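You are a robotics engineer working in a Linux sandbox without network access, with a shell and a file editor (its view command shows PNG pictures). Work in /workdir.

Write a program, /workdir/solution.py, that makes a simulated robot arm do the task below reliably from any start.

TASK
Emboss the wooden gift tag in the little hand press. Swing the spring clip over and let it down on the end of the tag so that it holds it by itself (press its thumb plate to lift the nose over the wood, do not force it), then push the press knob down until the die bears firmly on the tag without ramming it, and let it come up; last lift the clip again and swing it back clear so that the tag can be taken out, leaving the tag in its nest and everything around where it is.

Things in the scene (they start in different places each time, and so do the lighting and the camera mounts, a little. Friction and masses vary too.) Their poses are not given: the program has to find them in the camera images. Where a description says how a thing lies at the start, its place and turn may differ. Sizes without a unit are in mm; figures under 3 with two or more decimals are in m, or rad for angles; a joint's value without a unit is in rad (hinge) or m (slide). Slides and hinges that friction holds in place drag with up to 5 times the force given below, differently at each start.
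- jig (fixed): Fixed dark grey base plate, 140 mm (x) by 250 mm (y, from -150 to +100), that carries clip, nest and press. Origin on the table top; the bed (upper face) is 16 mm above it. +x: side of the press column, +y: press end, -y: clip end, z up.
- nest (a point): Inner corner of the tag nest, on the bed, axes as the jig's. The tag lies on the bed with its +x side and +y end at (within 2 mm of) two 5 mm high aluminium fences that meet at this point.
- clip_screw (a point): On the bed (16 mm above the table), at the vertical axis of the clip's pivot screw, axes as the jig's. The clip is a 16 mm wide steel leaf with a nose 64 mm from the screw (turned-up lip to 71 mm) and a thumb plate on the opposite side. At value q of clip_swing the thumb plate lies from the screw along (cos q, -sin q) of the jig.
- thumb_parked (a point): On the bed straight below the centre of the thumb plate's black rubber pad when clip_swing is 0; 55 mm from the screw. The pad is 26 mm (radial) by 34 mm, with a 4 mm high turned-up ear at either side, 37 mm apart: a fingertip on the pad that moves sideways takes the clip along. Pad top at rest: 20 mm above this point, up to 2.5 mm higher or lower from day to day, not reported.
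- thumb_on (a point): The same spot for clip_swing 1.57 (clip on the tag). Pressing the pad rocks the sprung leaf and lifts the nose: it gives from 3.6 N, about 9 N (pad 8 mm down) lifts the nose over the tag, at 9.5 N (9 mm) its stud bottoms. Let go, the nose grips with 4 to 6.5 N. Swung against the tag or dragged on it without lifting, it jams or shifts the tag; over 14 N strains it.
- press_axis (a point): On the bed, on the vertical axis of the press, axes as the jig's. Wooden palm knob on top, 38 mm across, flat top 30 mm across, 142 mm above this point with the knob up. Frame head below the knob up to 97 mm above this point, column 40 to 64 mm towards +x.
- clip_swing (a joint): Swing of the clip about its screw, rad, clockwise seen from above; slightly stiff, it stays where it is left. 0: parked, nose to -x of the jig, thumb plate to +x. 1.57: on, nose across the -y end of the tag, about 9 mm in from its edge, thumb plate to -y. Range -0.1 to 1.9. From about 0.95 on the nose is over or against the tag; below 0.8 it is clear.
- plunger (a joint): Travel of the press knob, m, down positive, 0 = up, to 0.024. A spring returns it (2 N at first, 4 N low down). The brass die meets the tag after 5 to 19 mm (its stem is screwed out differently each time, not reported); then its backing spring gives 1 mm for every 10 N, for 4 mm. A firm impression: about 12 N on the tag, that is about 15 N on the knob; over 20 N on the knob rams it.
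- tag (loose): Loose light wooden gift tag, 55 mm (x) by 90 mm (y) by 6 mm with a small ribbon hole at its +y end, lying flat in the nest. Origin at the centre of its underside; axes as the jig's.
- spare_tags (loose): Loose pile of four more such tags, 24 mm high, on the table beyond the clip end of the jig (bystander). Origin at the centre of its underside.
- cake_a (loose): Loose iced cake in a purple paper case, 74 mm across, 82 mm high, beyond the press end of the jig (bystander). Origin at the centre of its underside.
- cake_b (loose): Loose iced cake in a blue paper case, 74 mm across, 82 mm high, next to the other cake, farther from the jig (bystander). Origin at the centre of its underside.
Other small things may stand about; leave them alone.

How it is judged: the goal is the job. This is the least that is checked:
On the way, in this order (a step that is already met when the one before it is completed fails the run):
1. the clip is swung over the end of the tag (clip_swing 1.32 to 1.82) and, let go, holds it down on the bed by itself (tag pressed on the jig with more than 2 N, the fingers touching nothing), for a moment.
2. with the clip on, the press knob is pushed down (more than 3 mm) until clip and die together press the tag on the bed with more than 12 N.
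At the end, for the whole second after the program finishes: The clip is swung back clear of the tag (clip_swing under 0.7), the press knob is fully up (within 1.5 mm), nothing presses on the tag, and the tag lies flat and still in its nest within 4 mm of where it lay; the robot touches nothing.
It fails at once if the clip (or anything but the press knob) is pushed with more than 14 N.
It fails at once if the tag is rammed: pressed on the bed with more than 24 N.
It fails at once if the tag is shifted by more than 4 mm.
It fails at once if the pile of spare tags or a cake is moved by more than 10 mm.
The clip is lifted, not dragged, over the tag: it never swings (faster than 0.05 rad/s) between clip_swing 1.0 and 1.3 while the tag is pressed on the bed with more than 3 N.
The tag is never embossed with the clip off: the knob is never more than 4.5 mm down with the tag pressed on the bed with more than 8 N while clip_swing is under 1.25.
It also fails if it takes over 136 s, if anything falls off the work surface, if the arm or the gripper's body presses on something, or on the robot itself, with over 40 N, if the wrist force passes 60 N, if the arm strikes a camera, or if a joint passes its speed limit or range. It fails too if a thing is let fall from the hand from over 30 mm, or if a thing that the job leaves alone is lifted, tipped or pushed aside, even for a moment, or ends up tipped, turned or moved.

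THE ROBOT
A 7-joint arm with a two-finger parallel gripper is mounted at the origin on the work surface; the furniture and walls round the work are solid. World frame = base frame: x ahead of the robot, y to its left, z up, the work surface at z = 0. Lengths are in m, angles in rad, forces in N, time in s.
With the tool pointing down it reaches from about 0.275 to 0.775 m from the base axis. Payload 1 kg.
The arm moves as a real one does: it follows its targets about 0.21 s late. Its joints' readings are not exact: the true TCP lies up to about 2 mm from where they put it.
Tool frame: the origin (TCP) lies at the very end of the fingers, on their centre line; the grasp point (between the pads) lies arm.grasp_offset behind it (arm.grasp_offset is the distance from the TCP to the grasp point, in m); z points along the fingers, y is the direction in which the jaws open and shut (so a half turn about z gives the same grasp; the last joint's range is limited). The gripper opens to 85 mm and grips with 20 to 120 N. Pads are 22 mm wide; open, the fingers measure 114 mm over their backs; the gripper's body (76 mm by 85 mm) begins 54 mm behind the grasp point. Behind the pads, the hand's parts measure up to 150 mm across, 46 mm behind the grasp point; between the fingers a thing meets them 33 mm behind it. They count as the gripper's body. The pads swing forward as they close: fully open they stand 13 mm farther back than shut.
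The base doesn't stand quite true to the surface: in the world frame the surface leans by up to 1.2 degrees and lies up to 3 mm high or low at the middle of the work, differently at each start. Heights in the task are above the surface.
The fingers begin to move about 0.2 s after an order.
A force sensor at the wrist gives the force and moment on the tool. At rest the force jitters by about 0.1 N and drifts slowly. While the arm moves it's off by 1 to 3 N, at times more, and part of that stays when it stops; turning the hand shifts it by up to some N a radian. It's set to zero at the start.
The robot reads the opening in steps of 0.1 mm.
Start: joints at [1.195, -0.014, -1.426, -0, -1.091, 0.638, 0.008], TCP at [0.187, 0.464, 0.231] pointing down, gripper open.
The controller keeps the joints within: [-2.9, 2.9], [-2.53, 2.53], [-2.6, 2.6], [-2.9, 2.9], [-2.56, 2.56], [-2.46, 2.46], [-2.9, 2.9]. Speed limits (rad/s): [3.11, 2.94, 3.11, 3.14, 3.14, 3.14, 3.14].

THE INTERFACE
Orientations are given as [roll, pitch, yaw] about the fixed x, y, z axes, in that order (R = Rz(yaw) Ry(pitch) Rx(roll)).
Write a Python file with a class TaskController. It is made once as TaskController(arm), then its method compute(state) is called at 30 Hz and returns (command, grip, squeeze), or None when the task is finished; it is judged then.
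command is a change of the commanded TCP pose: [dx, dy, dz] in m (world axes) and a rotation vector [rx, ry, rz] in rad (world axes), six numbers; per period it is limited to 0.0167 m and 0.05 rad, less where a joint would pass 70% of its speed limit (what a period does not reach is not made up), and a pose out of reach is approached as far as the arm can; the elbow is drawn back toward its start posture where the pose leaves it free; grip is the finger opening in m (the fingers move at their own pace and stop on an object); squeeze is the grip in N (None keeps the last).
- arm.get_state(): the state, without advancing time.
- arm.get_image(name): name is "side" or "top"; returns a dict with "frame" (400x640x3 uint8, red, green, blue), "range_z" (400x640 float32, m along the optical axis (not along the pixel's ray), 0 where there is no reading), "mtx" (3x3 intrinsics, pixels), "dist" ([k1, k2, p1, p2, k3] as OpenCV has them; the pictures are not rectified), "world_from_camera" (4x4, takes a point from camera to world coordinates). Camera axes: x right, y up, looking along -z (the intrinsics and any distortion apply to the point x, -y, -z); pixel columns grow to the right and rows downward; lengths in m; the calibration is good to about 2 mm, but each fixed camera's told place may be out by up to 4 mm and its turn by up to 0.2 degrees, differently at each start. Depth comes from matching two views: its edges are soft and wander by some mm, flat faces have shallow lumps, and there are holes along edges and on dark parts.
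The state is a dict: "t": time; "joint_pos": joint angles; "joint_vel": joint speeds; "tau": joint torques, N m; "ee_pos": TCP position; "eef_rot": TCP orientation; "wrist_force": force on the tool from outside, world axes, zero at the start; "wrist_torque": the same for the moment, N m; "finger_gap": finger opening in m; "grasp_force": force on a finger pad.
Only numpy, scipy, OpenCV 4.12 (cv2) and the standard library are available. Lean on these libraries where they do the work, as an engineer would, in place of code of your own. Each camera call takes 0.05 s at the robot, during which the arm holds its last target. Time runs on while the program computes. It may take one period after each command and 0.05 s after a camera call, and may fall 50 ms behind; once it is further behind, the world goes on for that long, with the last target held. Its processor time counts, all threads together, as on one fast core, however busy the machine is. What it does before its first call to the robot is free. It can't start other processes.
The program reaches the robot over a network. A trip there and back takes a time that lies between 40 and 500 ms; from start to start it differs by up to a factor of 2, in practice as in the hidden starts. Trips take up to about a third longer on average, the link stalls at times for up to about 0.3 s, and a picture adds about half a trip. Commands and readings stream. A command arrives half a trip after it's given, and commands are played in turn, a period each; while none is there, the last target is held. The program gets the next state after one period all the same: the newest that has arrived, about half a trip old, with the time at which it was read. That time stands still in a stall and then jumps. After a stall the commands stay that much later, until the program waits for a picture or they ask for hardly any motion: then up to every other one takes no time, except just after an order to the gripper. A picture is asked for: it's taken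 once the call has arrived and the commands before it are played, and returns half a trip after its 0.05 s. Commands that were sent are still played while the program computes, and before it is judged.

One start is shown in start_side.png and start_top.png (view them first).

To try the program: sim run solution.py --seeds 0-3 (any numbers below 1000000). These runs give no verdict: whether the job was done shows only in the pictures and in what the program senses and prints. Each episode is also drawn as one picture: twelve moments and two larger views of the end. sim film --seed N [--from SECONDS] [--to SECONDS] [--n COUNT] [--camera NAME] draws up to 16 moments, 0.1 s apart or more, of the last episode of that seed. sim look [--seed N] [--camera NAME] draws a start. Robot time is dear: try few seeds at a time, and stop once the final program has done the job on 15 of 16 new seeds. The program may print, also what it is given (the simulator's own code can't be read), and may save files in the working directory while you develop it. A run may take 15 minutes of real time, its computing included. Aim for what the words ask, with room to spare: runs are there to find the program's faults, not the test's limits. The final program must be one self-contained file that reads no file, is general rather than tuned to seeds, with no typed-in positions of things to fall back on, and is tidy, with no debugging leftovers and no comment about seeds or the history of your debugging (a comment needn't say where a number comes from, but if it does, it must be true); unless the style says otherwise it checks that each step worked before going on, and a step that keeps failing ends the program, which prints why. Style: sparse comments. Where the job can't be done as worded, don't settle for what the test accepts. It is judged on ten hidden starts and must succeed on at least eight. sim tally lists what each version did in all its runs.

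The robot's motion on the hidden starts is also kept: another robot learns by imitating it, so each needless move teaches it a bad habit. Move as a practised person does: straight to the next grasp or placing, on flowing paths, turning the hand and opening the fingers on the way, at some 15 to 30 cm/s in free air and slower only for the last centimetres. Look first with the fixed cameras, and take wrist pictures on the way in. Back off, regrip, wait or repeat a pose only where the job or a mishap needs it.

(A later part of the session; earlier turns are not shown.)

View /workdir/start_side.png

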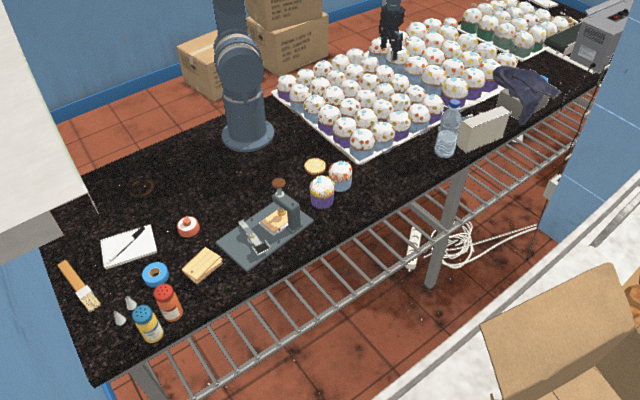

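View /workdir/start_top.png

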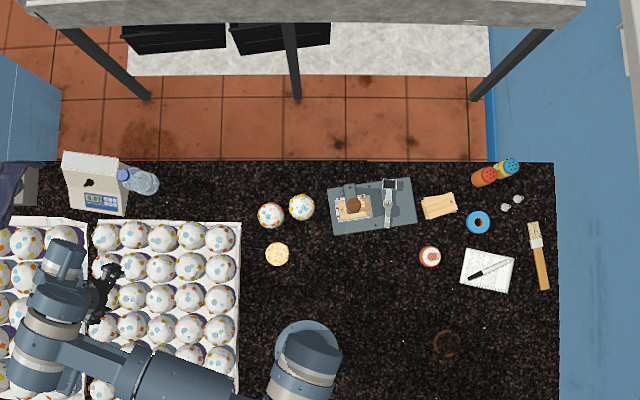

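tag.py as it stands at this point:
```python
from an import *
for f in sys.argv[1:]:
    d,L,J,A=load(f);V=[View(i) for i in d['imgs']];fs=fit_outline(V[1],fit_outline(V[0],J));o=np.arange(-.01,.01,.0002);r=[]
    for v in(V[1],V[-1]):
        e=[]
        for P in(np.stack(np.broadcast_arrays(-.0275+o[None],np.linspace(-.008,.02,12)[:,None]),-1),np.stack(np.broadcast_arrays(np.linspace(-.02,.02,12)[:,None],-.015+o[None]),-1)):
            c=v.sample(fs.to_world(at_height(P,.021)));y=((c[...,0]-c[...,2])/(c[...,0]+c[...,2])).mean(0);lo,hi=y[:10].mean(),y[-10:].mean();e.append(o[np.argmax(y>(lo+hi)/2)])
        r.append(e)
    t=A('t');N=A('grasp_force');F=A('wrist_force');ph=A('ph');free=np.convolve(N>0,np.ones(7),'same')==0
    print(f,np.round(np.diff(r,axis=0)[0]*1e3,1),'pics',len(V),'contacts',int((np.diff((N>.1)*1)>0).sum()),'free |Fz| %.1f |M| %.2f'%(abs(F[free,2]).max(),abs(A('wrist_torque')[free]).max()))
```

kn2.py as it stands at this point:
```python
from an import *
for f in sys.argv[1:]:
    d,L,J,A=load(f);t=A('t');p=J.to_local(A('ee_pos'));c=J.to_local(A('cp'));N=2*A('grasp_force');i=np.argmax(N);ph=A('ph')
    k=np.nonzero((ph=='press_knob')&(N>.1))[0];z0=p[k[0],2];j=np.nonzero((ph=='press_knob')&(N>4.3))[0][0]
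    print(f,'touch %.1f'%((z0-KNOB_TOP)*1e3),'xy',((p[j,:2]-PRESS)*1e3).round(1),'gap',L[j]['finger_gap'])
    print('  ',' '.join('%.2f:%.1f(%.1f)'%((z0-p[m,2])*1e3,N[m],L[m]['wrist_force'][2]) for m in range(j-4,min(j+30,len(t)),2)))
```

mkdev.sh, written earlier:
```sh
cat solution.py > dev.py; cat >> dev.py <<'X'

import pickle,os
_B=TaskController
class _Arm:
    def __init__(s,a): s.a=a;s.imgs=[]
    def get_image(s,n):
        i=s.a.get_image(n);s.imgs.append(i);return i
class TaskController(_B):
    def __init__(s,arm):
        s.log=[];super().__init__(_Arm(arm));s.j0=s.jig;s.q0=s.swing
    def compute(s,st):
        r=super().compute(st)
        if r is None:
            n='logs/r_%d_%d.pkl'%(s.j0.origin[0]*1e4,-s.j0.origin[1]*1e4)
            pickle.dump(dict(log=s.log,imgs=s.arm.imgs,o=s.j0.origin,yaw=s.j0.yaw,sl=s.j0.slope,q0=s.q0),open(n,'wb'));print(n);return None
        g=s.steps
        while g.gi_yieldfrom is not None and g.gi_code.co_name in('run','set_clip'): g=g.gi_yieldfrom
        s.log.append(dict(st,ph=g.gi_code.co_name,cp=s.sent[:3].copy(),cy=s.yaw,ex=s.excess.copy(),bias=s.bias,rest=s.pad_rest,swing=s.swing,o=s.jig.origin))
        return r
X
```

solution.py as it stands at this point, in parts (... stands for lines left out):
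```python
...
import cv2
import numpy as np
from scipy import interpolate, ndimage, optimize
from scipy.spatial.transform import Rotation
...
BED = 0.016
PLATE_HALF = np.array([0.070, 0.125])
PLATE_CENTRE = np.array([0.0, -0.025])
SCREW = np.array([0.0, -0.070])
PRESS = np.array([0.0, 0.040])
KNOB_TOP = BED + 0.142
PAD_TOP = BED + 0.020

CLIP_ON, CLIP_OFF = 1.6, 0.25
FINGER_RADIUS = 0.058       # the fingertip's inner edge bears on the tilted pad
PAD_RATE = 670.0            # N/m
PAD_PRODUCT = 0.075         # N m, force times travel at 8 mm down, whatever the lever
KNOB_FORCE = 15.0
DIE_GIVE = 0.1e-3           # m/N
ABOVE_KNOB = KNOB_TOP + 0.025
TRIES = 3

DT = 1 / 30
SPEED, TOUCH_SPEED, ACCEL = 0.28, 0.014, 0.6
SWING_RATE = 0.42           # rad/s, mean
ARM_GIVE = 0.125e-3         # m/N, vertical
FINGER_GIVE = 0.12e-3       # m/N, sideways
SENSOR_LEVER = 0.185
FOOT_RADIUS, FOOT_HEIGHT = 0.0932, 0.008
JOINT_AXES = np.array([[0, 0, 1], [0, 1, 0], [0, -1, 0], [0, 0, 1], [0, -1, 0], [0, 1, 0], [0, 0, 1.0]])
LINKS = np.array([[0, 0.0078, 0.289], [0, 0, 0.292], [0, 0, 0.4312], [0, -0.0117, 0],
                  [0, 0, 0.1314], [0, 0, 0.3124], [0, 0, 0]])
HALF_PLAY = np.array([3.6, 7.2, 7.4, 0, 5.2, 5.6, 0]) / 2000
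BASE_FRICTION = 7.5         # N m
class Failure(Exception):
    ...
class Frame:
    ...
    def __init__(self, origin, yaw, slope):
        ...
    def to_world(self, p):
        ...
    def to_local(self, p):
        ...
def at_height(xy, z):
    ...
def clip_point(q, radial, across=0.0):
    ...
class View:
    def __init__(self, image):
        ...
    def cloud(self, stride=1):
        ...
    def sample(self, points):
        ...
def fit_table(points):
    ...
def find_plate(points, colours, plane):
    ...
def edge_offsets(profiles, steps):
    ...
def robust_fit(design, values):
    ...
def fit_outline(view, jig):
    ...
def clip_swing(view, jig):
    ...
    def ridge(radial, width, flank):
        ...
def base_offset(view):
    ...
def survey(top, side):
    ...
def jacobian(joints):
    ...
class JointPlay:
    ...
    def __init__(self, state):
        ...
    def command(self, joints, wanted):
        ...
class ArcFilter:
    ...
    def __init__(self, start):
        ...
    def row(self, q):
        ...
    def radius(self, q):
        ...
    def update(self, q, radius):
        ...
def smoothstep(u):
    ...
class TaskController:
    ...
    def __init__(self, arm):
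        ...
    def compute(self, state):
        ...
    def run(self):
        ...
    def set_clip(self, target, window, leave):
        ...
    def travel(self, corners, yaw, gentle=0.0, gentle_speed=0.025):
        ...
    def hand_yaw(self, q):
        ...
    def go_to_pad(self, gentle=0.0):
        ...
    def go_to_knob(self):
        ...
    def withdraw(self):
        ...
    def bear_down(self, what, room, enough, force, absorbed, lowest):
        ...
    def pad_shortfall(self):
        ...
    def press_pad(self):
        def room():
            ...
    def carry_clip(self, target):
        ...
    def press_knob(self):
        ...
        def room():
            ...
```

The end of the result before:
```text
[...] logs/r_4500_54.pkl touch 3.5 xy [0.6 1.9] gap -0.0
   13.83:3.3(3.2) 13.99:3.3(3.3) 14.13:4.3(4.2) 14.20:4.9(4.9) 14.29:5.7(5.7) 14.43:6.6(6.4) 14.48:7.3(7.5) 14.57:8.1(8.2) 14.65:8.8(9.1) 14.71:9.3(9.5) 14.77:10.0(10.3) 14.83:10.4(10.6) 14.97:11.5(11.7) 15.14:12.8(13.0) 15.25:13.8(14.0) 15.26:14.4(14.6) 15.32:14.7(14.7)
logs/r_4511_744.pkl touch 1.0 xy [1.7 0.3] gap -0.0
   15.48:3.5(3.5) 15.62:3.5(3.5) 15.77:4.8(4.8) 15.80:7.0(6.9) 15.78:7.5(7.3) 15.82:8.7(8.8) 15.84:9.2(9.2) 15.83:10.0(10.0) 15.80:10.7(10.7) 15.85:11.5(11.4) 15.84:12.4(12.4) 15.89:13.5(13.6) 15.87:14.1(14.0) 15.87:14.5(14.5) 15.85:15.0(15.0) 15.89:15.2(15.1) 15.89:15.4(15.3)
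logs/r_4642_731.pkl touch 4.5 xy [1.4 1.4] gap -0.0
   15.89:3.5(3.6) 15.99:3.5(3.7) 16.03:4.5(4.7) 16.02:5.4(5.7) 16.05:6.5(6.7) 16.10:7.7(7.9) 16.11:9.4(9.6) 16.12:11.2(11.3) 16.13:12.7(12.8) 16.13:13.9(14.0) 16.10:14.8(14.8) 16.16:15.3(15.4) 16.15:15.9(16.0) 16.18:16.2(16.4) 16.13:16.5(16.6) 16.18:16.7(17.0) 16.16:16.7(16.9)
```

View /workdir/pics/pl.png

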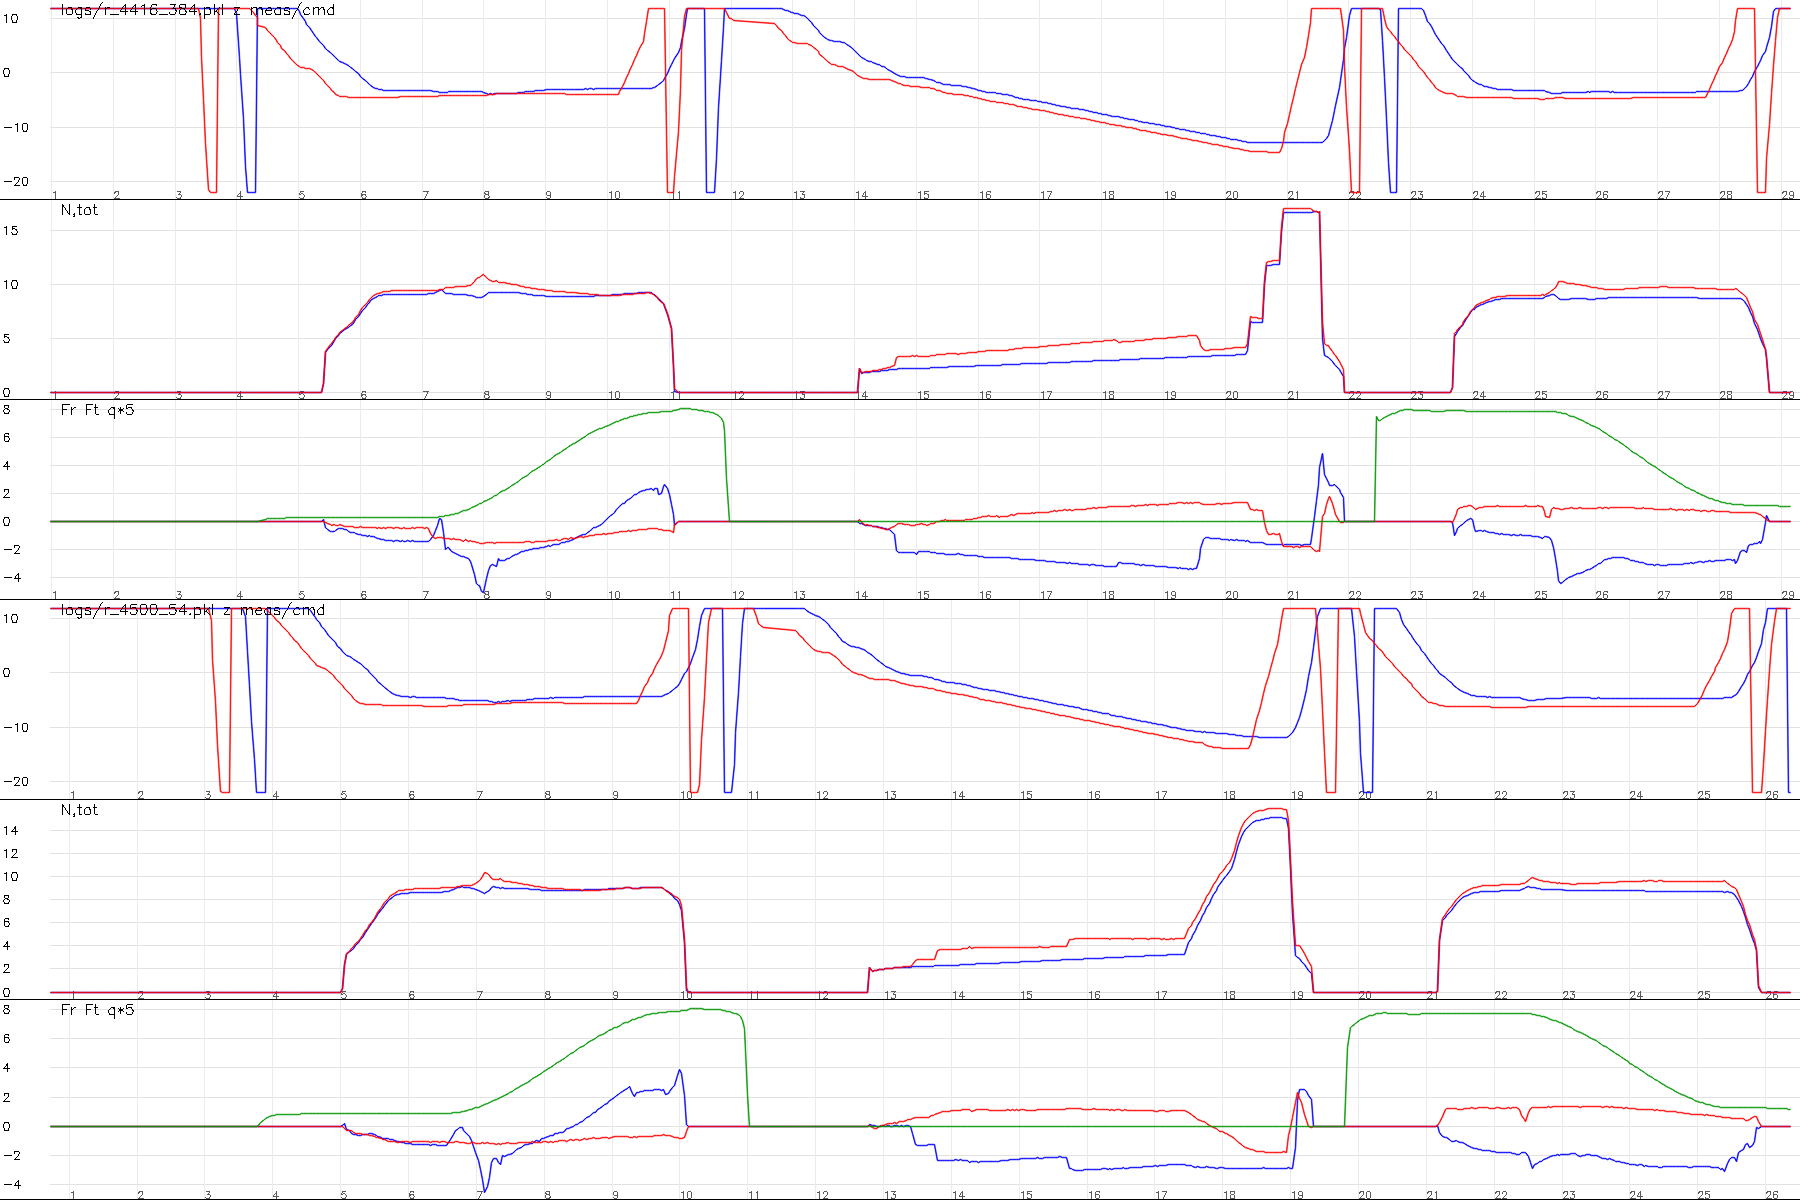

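```bash
cd /workdir; sed -i 's/# the mean of two pads, free of the wrist sensor.s drift/# both finger pads together; unlike the wrist, no drift/; s/force times travel at 8 mm down/force times travel at about 8 mm down/' solution.py; mkdir -p re; mv logs/r_* re; sh mkdev.sh; sim run dev.py --seeds 200-207 | grep -v -e drawn -e printed -e logs/; python3 an.py logs/r_* | sed 's/rel top.*seen/seen/'
```

```text
seed 200: ran (29.96 s)
  peaks (forces smoothed over 0.04 s; joint_speed as a share of its limit): {'wrist_N': 14.18, 'joint_speed': 0.26}
    Knob pressed with 13.7 N.
    Done: the tag is embossed and the clip is clear.
seed 201: ran (32.43 s)
  peaks (forces smoothed over 0.04 s; joint_speed as a share of its limit): {'wrist_N': 15.81, 'joint_speed': 0.23}
    Knob pressed with 15.5 N.
    Done: the tag is embossed and the clip is clear.
seed 202: ran (28.47 s, 0.08 s of it while the program computed)
  peaks (forces smoothed over 0.04 s; joint_speed as a share of its limit): {'wrist_N': 15.68, 'joint_speed': 0.24}
    Knob pressed with 15.0 N.
    Done: the tag is embossed and the clip is clear.
seed 203: ran (28.74 s, 0.07 s of it while the program computed)
  peaks (forces smoothed over 0.04 s; joint_speed as a share of its limit): {'wrist_N': 15.87, 'joint_speed': 0.28}
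    Knob pressed with 15.4 N.
    Done: the tag is embossed and the clip is clear.
seed 204: ran (27.4 s, 0.06 s of it while the program computed)
  peaks (forces smoothed over 0.04 s; joint_speed as a share of its limit): {'wrist_N': 16.05, 'joint_speed': 0.26}
    Knob pressed with 15.3 N.
    Done: the tag is embossed and the clip is clear.
seed 205: ran (34.9 s, 0.16 s of it while the program computed)
  peaks (forces smoothed over 0.04 s; joint_speed as a share of its limit): {'wrist_N': 14.67, 'joint_speed': 0.26}
    Knob pressed with 14.5 N.
    Done: the tag is embossed and the clip is clear.
seed 206: ran (27.67 s, 0.07 s of it while the program computed)
  peaks (forces smoothed over 0.04 s; joint_speed as a share of its limit): {'wrist_N': 16.23, 'joint_speed': 0.26}
    Knob pressed with 15.6 N.
    Done: the tag is embossed and the clip is clear.
seed 207: ran (30.22 s, 0.15 s of it while the program computed)
  peaks (forces smoothed over 0.04 s; joint_speed as a share of its limit): {'wrist_N': 16.42, 'joint_speed': 0.26}
    Knob pressed with 16.0 N.
    Done: the tag is embossed and the clip is clear.
8 run
r_4217_322.pkl T 28.3 yaw -0.08 q0 0.08 rest 6.3 | clip Nmax 9.2 tot 10.2 Fr 4.1 Ft 2.0 d 8.3..8.7 Nmin 8.5 | knob 16.0 lat 3.9 trav 18.5
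    seen [1.6, 0.24] bias [0.3 0.3 0.4 0.4]
r_4347_423.pkl T 25.2 yaw 0.02 q0 0.16 rest 1.1 | clip Nmax 9.5 tot 10.8 Fr 4.9 Ft 2.2 d 8.1..8.7 Nmin 8.7 | knob 15.3 lat 5.3 trav 6.7
    seen [1.56, 0.3] bias [0.1 0.3 0.3 0.4]
r_4366_1321.pkl T 32.7 yaw -0.10 q0 0.12 rest 1.1 | clip Nmax 9.6 tot 11.1 Fr 4.3 Ft 4.1 d 7.9..8.7 Nmin 8.7 | knob 14.5 lat 3.3 trav 19.5
    seen [1.64, 0.24] bias [0.2 0.4 0.5 0.5]
r_4406_-265.pkl T 30.3 yaw -0.08 q0 0.20 rest -1.9 | clip Nmax 9.3 tot 11.4 Fr 5.8 Ft 3.3 d 8.1..9.0 Nmin 8.7 | knob 15.5 lat 3.6 trav 19.9
    seen [1.5, 0.32] bias [0.3 0.4 0.4 0.8]
r_4418_1287.pkl T 25.5 yaw 0.08 q0 0.26 rest 1.3 | clip Nmax 9.5 tot 9.9 Fr 3.4 Ft 1.4 d 8.3..9.0 Nmin 8.7 | knob 15.6 lat 5.0 trav 8.2
    seen [1.62, 0.24] bias [0.3 0.3 0.4 0.6]
r_4428_1373.pkl T 26.5 yaw -0.02 q0 -0.00 rest 5.2 | clip Nmax 9.6 tot 10.5 Fr 3.6 Ft 4.0 d 8.1..8.8 Nmin 8.7 | knob 15.4 lat 4.2 trav 7.4
    seen [1.62, 0.24] bias [0.3 0.4 0.4 0.5]
r_4587_184.pkl T 26.2 yaw -0.10 q0 0.12 rest 0.0 | clip Nmax 9.3 tot 10.4 Fr 3.7 Ft 3.8 d 8.1..8.7 Nmin 8.5 | knob 15.0 lat 4.8 trav 7.3
    seen [1.6, 0.26] bias [0.4 0.7 0.9 1. ]
r_4639_1066.pkl T 27.6 yaw 0.09 q0 0.22 rest 3.7 | clip Nmax 9.3 tot 10.1 Fr 3.7 Ft 1.9 d 8.2..8.9 Nmin 8.7 | knob 13.7 lat 4.0 trav 10.6
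    seen [1.6, 0.26] bias [0.4 0.6 0.9 0.9]
```

```bash
cd /workdir; sim run dev.py --seeds 208-215 | grep -v -e drawn -e printed -e logs/; python3 an.py logs/r_* | grep -v 'rel top'; python3 an.py logs/r_* | grep -o 'seen.*\] b'|tr '\n' ' '; python3 tag.py logs/r_*; python3 kn2.py logs/r_* | grep -v touch | cut -c1-190; sim run solution.py --seeds 216-216; sim tally
```

```text
seed 208: ran (26.63 s, 0.1 s of it while the program computed)
  peaks (forces smoothed over 0.04 s; joint_speed as a share of its limit): {'wrist_N': 15.89, 'joint_speed': 0.24}
    Knob pressed with 15.1 N.
    Done: the tag is embossed and the clip is clear.
seed 209: ran (25.42 s, 0.11 s of it while the program computed)
  peaks (forces smoothed over 0.04 s; joint_speed as a share of its limit): {'wrist_N': 15.7, 'joint_speed': 0.22}
    Knob pressed with 15.2 N.
    Done: the tag is embossed and the clip is clear.
seed 210: ran (31.99 s, 0.11 s of it while the program computed)
  peaks (forces smoothed over 0.04 s; joint_speed as a share of its limit): {'wrist_N': 15.83, 'joint_speed': 0.24}
    Knob pressed with 15.6 N.
    Done: the tag is embossed and the clip is clear.
seed 211: ran (29.42 s, 0.14 s of it while the program computed)
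  peaks (forces smoothed over 0.04 s; joint_speed as a share of its limit): {'wrist_N': 15.03, 'joint_speed': 0.27}
    Knob pressed with 14.8 N.
    Done: the tag is embossed and the clip is clear.
seed 212: ran (28.67 s, 0.05 s of it while the program computed)
  peaks (forces smoothed over 0.04 s; joint_speed as a share of its limit): {'wrist_N': 16.25, 'joint_speed': 0.25}
    Knob pressed with 15.7 N.
    Done: the tag is embossed and the clip is clear.
seed 213: ran (24.77 s, 0.1 s of it while the program computed)
  peaks (forces smoothed over 0.04 s; joint_speed as a share of its limit): {'wrist_N': 15.09, 'joint_speed': 0.26}
    Knob pressed with 14.5 N.
    Done: the tag is embossed and the clip is clear.
seed 214: ran (26.0 s, 0.18 s of it while the program computed)
  peaks (forces smoothed over 0.04 s; joint_speed as a share of its limit): {'wrist_N': 15.42, 'joint_speed': 0.28}
    Knob pressed with 14.9 N.
    Done: the tag is embossed and the clip is clear.
seed 215: ran (30.69 s, 0.07 s of it while the program computed)
  peaks (forces smoothed over 0.04 s; joint_speed as a share of its limit): {'wrist_N': 15.24, 'joint_speed': 0.25}
    Knob pressed with 14.8 N.
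    Done: the tag is embossed and the clip is clear.
8 run
r_4217_322.pkl T 28.3 yaw -0.08 q0 0.08 rest 6.3 | clip Nmax 9.2 tot 10.2 Fr 4.1 Ft 2.0 d 8.3..8.7 Nmin 8.5 | knob 16.0 lat 3.9 trav 18.5
r_4272_1154.pkl T 28.5 yaw -0.21 q0 0.18 rest 2.3 | clip Nmax 9.2 tot 11.4 Fr 4.7 Ft 4.2 d 8.1..8.9 Nmin 8.5 | knob 14.8 lat 6.5 trav 12.7
r_4317_1266.pkl T 27.2 yaw 0.21 q0 0.34 rest 2.5 | clip Nmax 9.6 tot 10.5 Fr 2.9 Ft 3.5 d 8.0..8.7 Nmin 8.8 | knob 14.8 lat 2.8 trav 9.5
r_4336_-486.pkl T 23.6 yaw -0.05 q0 0.28 rest 4.7 | clip Nmax 9.2 tot 10.5 Fr 3.5 Ft 3.7 d 8.1..8.8 Nmin 8.5 | knob 15.2 lat 4.4 trav 9.9
r_4347_423.pkl T 25.2 yaw 0.02 q0 0.16 rest 1.1 | clip Nmax 9.5 tot 10.8 Fr 4.9 Ft 2.2 d 8.1..8.7 Nmin 8.7 | knob 15.3 lat 5.3 trav 6.7
r_4366_1321.pkl T 32.7 yaw -0.10 q0 0.12 rest 1.1 | clip Nmax 9.6 tot 11.1 Fr 4.3 Ft 4.1 d 7.9..8.7 Nmin 8.7 | knob 14.5 lat 3.3 trav 19.5
r_4406_-265.pkl T 30.3 yaw -0.08 q0 0.20 rest -1.9 | clip Nmax 9.3 tot 11.4 Fr 5.8 Ft 3.3 d 8.1..9.0 Nmin 8.7 | knob 15.5 lat 3.6 trav 19.9
r_4418_1287.pkl T 25.5 yaw 0.08 q0 0.26 rest 1.3 | clip Nmax 9.5 tot 9.9 Fr 3.4 Ft 1.4 d 8.3..9.0 Nmin 8.7 | knob 15.6 lat 5.0 trav 8.2
r_4426_-689.pkl T 24.7 yaw 0.05 q0 0.22 rest 5.2 | clip Nmax 9.3 tot 9.9 Fr 3.7 Ft 1.5 d 8.1..8.6 Nmin 8.7 | knob 15.1 lat 5.2 trav 10.6
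r_4428_1373.pkl T 26.5 yaw -0.02 q0 -0.00 rest 5.2 | clip Nmax 9.6 tot 10.5 Fr 3.6 Ft 4.0 d 8.1..8.8 Nmin 8.7 | knob 15.4 lat 4.2 trav 7.4
r_4483_821.pkl T 24.1 yaw 0.08 q0 0.10 rest 4.1 | clip Nmax 9.3 tot 10.3 Fr 4.4 Ft 1.4 d 8.2..8.7 Nmin 8.6 | knob 14.9 lat 4.4 trav 7.8
r_4504_1203.pkl T 29.8 yaw -0.02 q0 0.30 rest 1.3 | clip Nmax 9.1 tot 10.4 Fr 4.2 Ft 2.0 d 8.3..8.8 Nmin 8.6 | knob 15.6 lat 4.1 trav 15.6
r_4507_669.pkl T 26.7 yaw -0.13 q0 0.10 rest 7.1 | clip Nmax 9.2 tot 10.2 Fr 3.3 Ft 3.3 d 8.3..8.6 Nmin 8.5 | knob 15.7 lat 4.6 trav 14.8
r_4587_184.pkl T 26.2 yaw -0.10 q0 0.12 rest 0.0 | clip Nmax 9.3 tot 10.4 Fr 3.7 Ft 3.8 d 8.1..8.7 Nmin 8.5 | knob 15.0 lat 4.8 trav 7.3
r_4639_1066.pkl T 27.6 yaw 0.09 q0 0.22 rest 3.7 | clip Nmax 9.3 tot 10.1 Fr 3.7 Ft 1.9 d 8.2..8.9 Nmin 8.7 | knob 13.7 lat 4.0 trav 10.6
r_4712_-285.pkl T 22.9 yaw 0.08 q0 0.14 rest 4.7 | clip Nmax 9.3 tot 10.1 Fr 3.1 Ft 3.2 d 8.2..8.5 Nmin 8.6 | knob 14.5 lat 4.4 trav 6.5
seen [1.6, 0.24] b seen [1.54, 0.3] b seen [1.64, 0.24] b seen [1.58, 0.26] b seen [1.56, 0.3] b seen [1.64, 0.24] b seen [1.5, 0.32] b seen [1.62, 0.24] b seen [1.64, 0.24] b seen [1.62, 0.24] b seen [1.6, 0.26] b seen [1.58, 0.28] b seen [1.6, 0.24] b seen [1.6, 0.26] b seen [1.6, 0.26] b seen [1.62, 0.26] b logs/r_4217_322.pkl [-0.2 -0.2] pics 4 contacts 3 free |Fz| 3.3 |M| 0.08
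logs/r_4272_1154.pkl [0. 0.] pics 4 contacts 3 free |Fz| 1.9 |M| 0.08
logs/r_4317_1266.pkl [0. 0.] pics 4 contacts 3 free |Fz| 3.0 |M| 0.08
logs/r_4336_-486.pkl [0. 0.] pics 4 contacts 3 free |Fz| 3.6 |M| 0.10
logs/r_4347_423.pkl [1.6 0.2] pics 4 contacts 3 free |Fz| 2.4 |M| 0.05
logs/r_4366_1321.pkl [-0.2 -0.2] pics 4 contacts 3 free |Fz| 1.9 |M| 0.07
logs/r_4406_-265.pkl [1.  0.6] pics 4 contacts 3 free |Fz| 1.9 |M| 0.07
logs/r_4418_1287.pkl [0. 0.] pics 4 contacts 3 free |Fz| 2.5 |M| 0.06
logs/r_4426_-689.pkl [0. 0.] pics 4 contacts 3 free |Fz| 2.5 |M| 0.06
logs/r_4428_1373.pkl [-0.2  0. ] pics 4 contacts 3 free |Fz| 2.6 |M| 0.13
logs/r_4483_821.pkl [0. 0.] pics 4 contacts 3 free |Fz| 2.2 |M| 0.12
logs/r_4504_1203.pkl [ 0.4 -0.2] pics 4 contacts 3 free |Fz| 3.2 |M| 0.06
logs/r_4507_669.pkl [0.  0.2] pics 4 contacts 3 free |Fz| 2.1 |M| 0.08
logs/r_4587_184.pkl [0.6 0. ] pics 4 contacts 3 free |Fz| 2.0 |M| 0.05
logs/r_4639_1066.pkl [0.6 0.2] pics 4 contacts 3 free |Fz| 2.0 |M| 0.05
logs/r_4712_-285.pkl [ 0.4 -0.2] pics 4 contacts 3 free |Fz| 2.5 |M| 0.07
   16.88:3.6(3.2) 17.05:3.6(3.3) 17.22:4.8(4.5) 17.27:5.6(5.3) 17.36:6.3(6.1) 17.42:6.9(6.8) 17.54:7.9(7.8) 17.59:8.5(8.3) 17.69:9.4(9.3) 17.76:10.1(9.9) 17.84:10.6(10.5) 17.91:11.3(11.1) 18
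   11.33:3.0(2.8) 11.44:3.6(3.6) 11.56:4.3(4.3) 11.61:4.9(5.0) 11.63:5.5(5.4) 11.70:6.2(6.4) 11.80:6.8(7.0) 11.81:7.2(7.3) 11.90:7.8(8.0) 11.93:8.4(8.5) 12.04:9.0(9.3) 12.07:9.4(9.6) 12.15:9
   8.20:3.7(3.9) 8.25:4.1(4.4) 8.32:4.6(4.9) 8.42:5.7(6.0) 8.50:6.5(6.7) 8.59:7.1(7.3) 8.67:7.8(8.3) 8.70:8.3(8.6) 8.72:8.7(8.9) 8.77:9.1(9.3) 8.83:9.5(9.7) 8.89:9.9(10.2) 8.91:10.2(10.6) 9.
   8.47:2.7(2.9) 8.62:3.9(4.1) 8.72:4.7(4.9) 8.86:5.7(6.0) 8.92:6.6(6.7) 9.02:7.4(7.7) 9.05:8.1(8.4) 9.13:8.9(9.0) 9.22:9.5(9.5) 9.28:10.0(9.9) 9.30:10.6(10.6) 9.44:11.7(11.8) 9.61:13.2(13.1
   5.34:3.5(3.8) 5.37:3.5(3.8) 5.48:4.5(4.6) 5.60:5.7(5.9) 5.72:6.7(6.9) 5.84:7.5(7.8) 5.89:8.4(8.6) 5.96:9.0(9.2) 6.02:9.6(9.7) 6.03:9.8(10.0) 6.09:10.1(10.1) 6.07:10.2(10.5) 6.11:10.5(10.6
   17.81:3.7(3.7) 18.05:3.8(3.7) 18.30:4.5(4.9) 18.40:5.1(5.3) 18.43:5.2(5.6) 18.40:5.6(5.8) 18.49:5.9(6.1) 18.54:6.4(6.7) 18.58:6.8(7.2) 18.65:7.4(7.6) 18.72:8.0(8.3) 18.84:8.9(9.3) 18.88:9
   18.47:3.8(3.9) 18.57:3.8(3.8) 18.71:4.6(4.8) 18.79:5.5(5.6) 18.90:6.3(6.5) 18.96:7.0(7.1) 19.02:7.5(7.6) 19.07:7.9(8.3) 19.10:8.2(8.3) 19.13:8.6(8.9) 19.19:8.9(9.2) 19.20:9.3(9.4) 19.36:1
   6.87:3.2(2.8) 6.95:3.9(3.8) 7.05:4.8(4.8) 7.17:6.2(6.0) 7.27:6.8(6.8) 7.32:7.2(6.9) 7.38:7.7(7.6) 7.45:8.3(8.2) 7.53:8.9(8.7) 7.60:9.7(9.8) 7.65:10.1(10.1) 7.72:10.7(11.0) 7.86:11.9(12.2)
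   9.10:2.8(3.4) 9.34:3.8(4.3) 9.37:4.5(4.9) 9.47:5.2(5.6) 9.54:6.0(6.6) 9.61:6.7(7.0) 9.71:7.3(7.7) 9.77:8.0(8.7) 9.85:8.9(9.3) 9.88:9.4(10.0) 9.99:10.0(10.4) 9.99:10.4(10.9) 10.12:11.3(11.
   6.02:3.2(3.3) 6.11:3.8(3.9) 6.13:4.3(4.3) 6.19:4.6(4.7) 6.24:5.1(5.1) 6.34:6.0(5.8) 6.47:7.0(7.0) 6.56:8.2(8.0) 6.65:8.9(8.6) 6.73:9.4(9.1) 6.73:9.8(9.5) 6.81:10.2(10.1) 6.85:10.4(10.1) 6
   6.08:2.4(2.9) 6.36:2.5(2.7) 6.65:4.4(4.5) 6.72:5.1(5.5) 6.74:5.5(5.7) 6.80:6.1(6.4) 6.87:6.7(7.1) 6.97:7.5(7.7) 7.06:8.2(8.6) 7.14:9.0(9.3) 7.24:9.8(10.0) 7.27:10.2(10.3) 7.33:10.6(10.9) 
   14.08:3.3(3.5) 14.21:3.9(4.0) 14.30:4.6(5.0) 14.37:5.2(5.6) 14.42:5.8(6.0) 14.49:6.4(6.5) 14.60:7.2(7.4) 14.64:7.8(7.9) 14.77:8.4(9.0) 14.76:9.0(9.5) 14.83:9.7(10.1) 14.93:10.2(10.5) 14.9
   13.26:3.2(3.6) 13.39:3.7(3.7) 13.54:4.6(4.9) 13.60:5.3(5.5) 13.68:6.2(6.3) 13.79:7.1(7.1) 13.91:7.7(7.7) 13.99:8.6(8.7) 14.05:9.2(9.2) 14.16:9.9(9.9) 14.21:10.5(10.5) 14.24:11.2(11.3) 14.
   5.80:2.9(3.2) 5.84:3.4(3.6) 5.94:4.4(4.7) 6.02:5.4(5.5) 6.15:6.5(6.5) 6.22:7.2(7.5) 6.31:7.8(7.9) 6.42:8.3(8.6) 6.40:8.8(9.0) 6.45:9.1(9.2) 6.47:9.3(9.4) 6.49:9.7(9.7) 6.57:10.0(10.0) 6.6
   9.32:2.8(2.6) 9.42:3.7(3.4) 9.51:4.4(4.3) 9.60:5.1(4.7) 9.66:5.8(5.6) 9.74:6.4(6.3) 9.77:6.8(6.6) 9.84:7.2(7.1) 9.84:7.6(7.3) 9.92:7.9(7.8) 9.98:8.4(8.3) 10.01:8.8(8.6) 10.03:9.1(8.9) 10.
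   5.13:2.3(2.2) 5.47:3.5(3.2) 5.57:4.4(4.3) 5.59:4.8(4.7) 5.66:5.3(5.3) 5.73:6.1(6.0) 5.85:6.8(6.9) 5.91:7.6(7.6) 6.02:8.4(8.3) 6.09:9.1(9.3) 6.12:9.7(9.8) 6.20:10.1(10.2) 6.30:10.8(10.9) 6
seed 216: ran (31.78 s, 0.06 s of it while the program computed)
  peaks (forces smoothed over 0.04 s; joint_speed as a share of its limit): {'wrist_N': 15.21, 'joint_speed': 0.24}
  printed:
    Knob pressed with 14.8 N.
    Done: the tag is embossed and the clip is clear.
seed 216 drawn, picture: /workdir/pics/film_51_216.png
1 run
version 1, cap.py: 6 runs, on seeds 0-5; peak wrist force 0 N, highest fall 0 mm, largest shift of a thing to be left alone 0 mm
version 2, probe.py: 2 runs, on seeds 0-1; peak wrist force 30 N, highest fall 0 mm, largest shift of a thing to be left alone 0 mm
version 3, dev.py: 2 runs, on seeds 0-1; peak wrist force 17 N, highest fall 0 mm, largest shift of a thing to be left alone 0 mm
version 4, dev.py: 4 runs, on seeds 2-5; peak wrist force 16 N, highest fall 0 mm, largest shift of a thing to be left alone 0 mm
version 5, dev.py: 16 runs, on seeds 100-115; peak wrist force 23 N, highest fall 0 mm, largest shift of a thing to be left alone 0 mm
version 6, dev.py: 4 runs, on seeds 108-111; peak wrist force 17 N, highest fall 0 mm, largest shift of a thing to be left alone 0 mm
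version 7, dev.py: 16 runs, on seeds 200-215; peak wrist force 16 N, highest fall 0 mm, largest shift of a thing to be left alone 0 mm
version 8, solution.py as it stands: 1 runs, on seeds 216; peak wrist force 15 N, highest fall 0 mm, largest shift of a thing to be left alone 0 mm
```

View /workdir/pics/film_51_216.png

```bash
cd /workdir; head -45 solution.py; grep -n "#" solution.py | tail -8; grep -nE "open\(|pickle|seed" solution.py; wc -l solution.py
```

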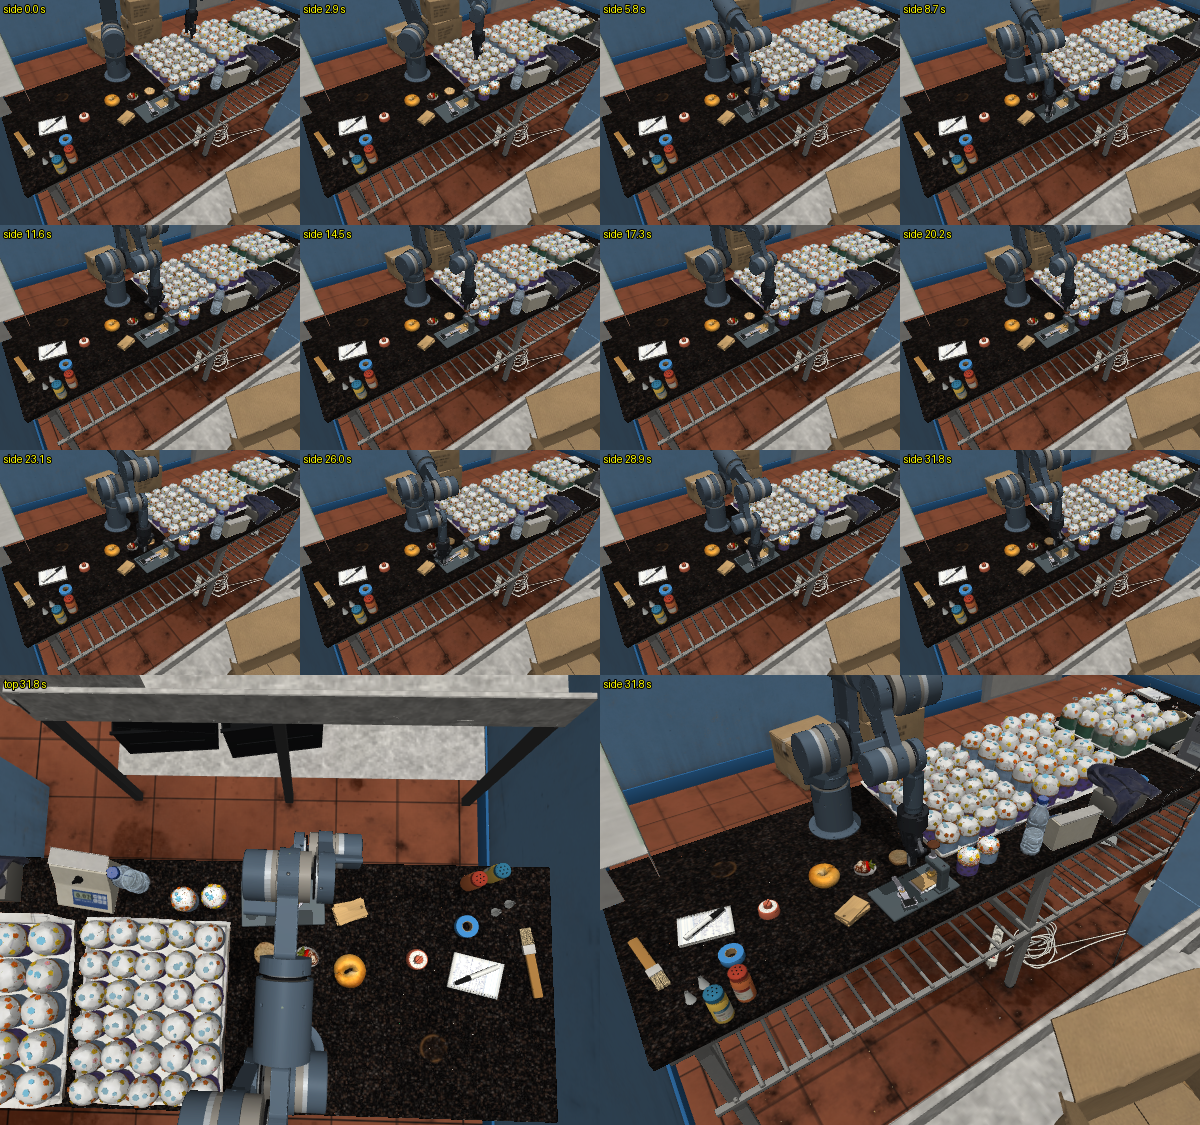

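```text
"""Emboss a gift tag: clip on, press the knob, clip off, all with the tips of the shut fingers."""
import cv2
import numpy as np
from scipy import interpolate, ndimage, optimize
from scipy.spatial.transform import Rotation

# Jig frame, m.
BED = 0.016
PLATE_HALF = np.array([0.070, 0.125])
PLATE_CENTRE = np.array([0.0, -0.025])
SCREW = np.array([0.0, -0.070])
PRESS = np.array([0.0, 0.040])
KNOB_TOP = BED + 0.142
PAD_TOP = BED + 0.020

CLIP_ON, CLIP_OFF = 1.6, 0.25
FINGER_RADIUS = 0.058       # the fingertip's inner edge bears on the tilted pad
PAD_RATE = 670.0            # N/m
PAD_PRODUCT = 0.075         # N m, force times travel at about 8 mm down, whatever the lever
KNOB_FORCE = 15.0
DIE_GIVE = 0.1e-3           # m/N
ABOVE_KNOB = KNOB_TOP + 0.025
TRIES = 3

DT = 1 / 30
SPEED, TOUCH_SPEED, ACCEL = 0.28, 0.014, 0.6
SWING_RATE = 0.42           # rad/s, mean
ARM_GIVE = 0.125e-3         # m/N, vertical
FINGER_GIVE = 0.12e-3       # m/N, sideways
SENSOR_LEVER = 0.185
FOOT_RADIUS, FOOT_HEIGHT = 0.0932, 0.008
JOINT_AXES = np.array([[0, 0, 1], [0, 1, 0], [0, -1, 0], [0, 0, 1], [0, -1, 0], [0, 1, 0], [0, 0, 1.0]])
LINKS = np.array([[0, 0.0078, 0.289], [0, 0, 0.292], [0, 0, 0.4312], [0, -0.0117, 0],
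                  [0, 0, 0.1314], [0, 0, 0.3124], [0, 0, 0]])
HALF_PLAY = np.array([3.6, 7.2, 7.4, 0, 5.2, 5.6, 0]) / 2000
BASE_FRICTION = 7.5         # N m


class Failure(Exception):
    pass


class Frame:
    """Pose of the jig on a table that leans by `slope`."""

29:FINGER_GIVE = 0.12e-3       # m/N, sideways
36:BASE_FRICTION = 7.5         # N m
157:    rise = np.where(q < 0.95, 0.09, 0.04)       # the leaf slopes down to its nose, less so on the tag
263:        self.bias = 0.0004          # how far the unloaded tip stands above its goal
267:        self.trace = []             # (time, height, load) of every new reading
283:        self.load = 2 * state["grasp_force"]    # both finger pads together; unlike the wrist, no drift
435:                # Correct the height that was commanded where the reading was taken, not the latest.
456:            # The die may bear rigidly, so its spring is counted on only as far as it has been felt.
470 solution.py
```

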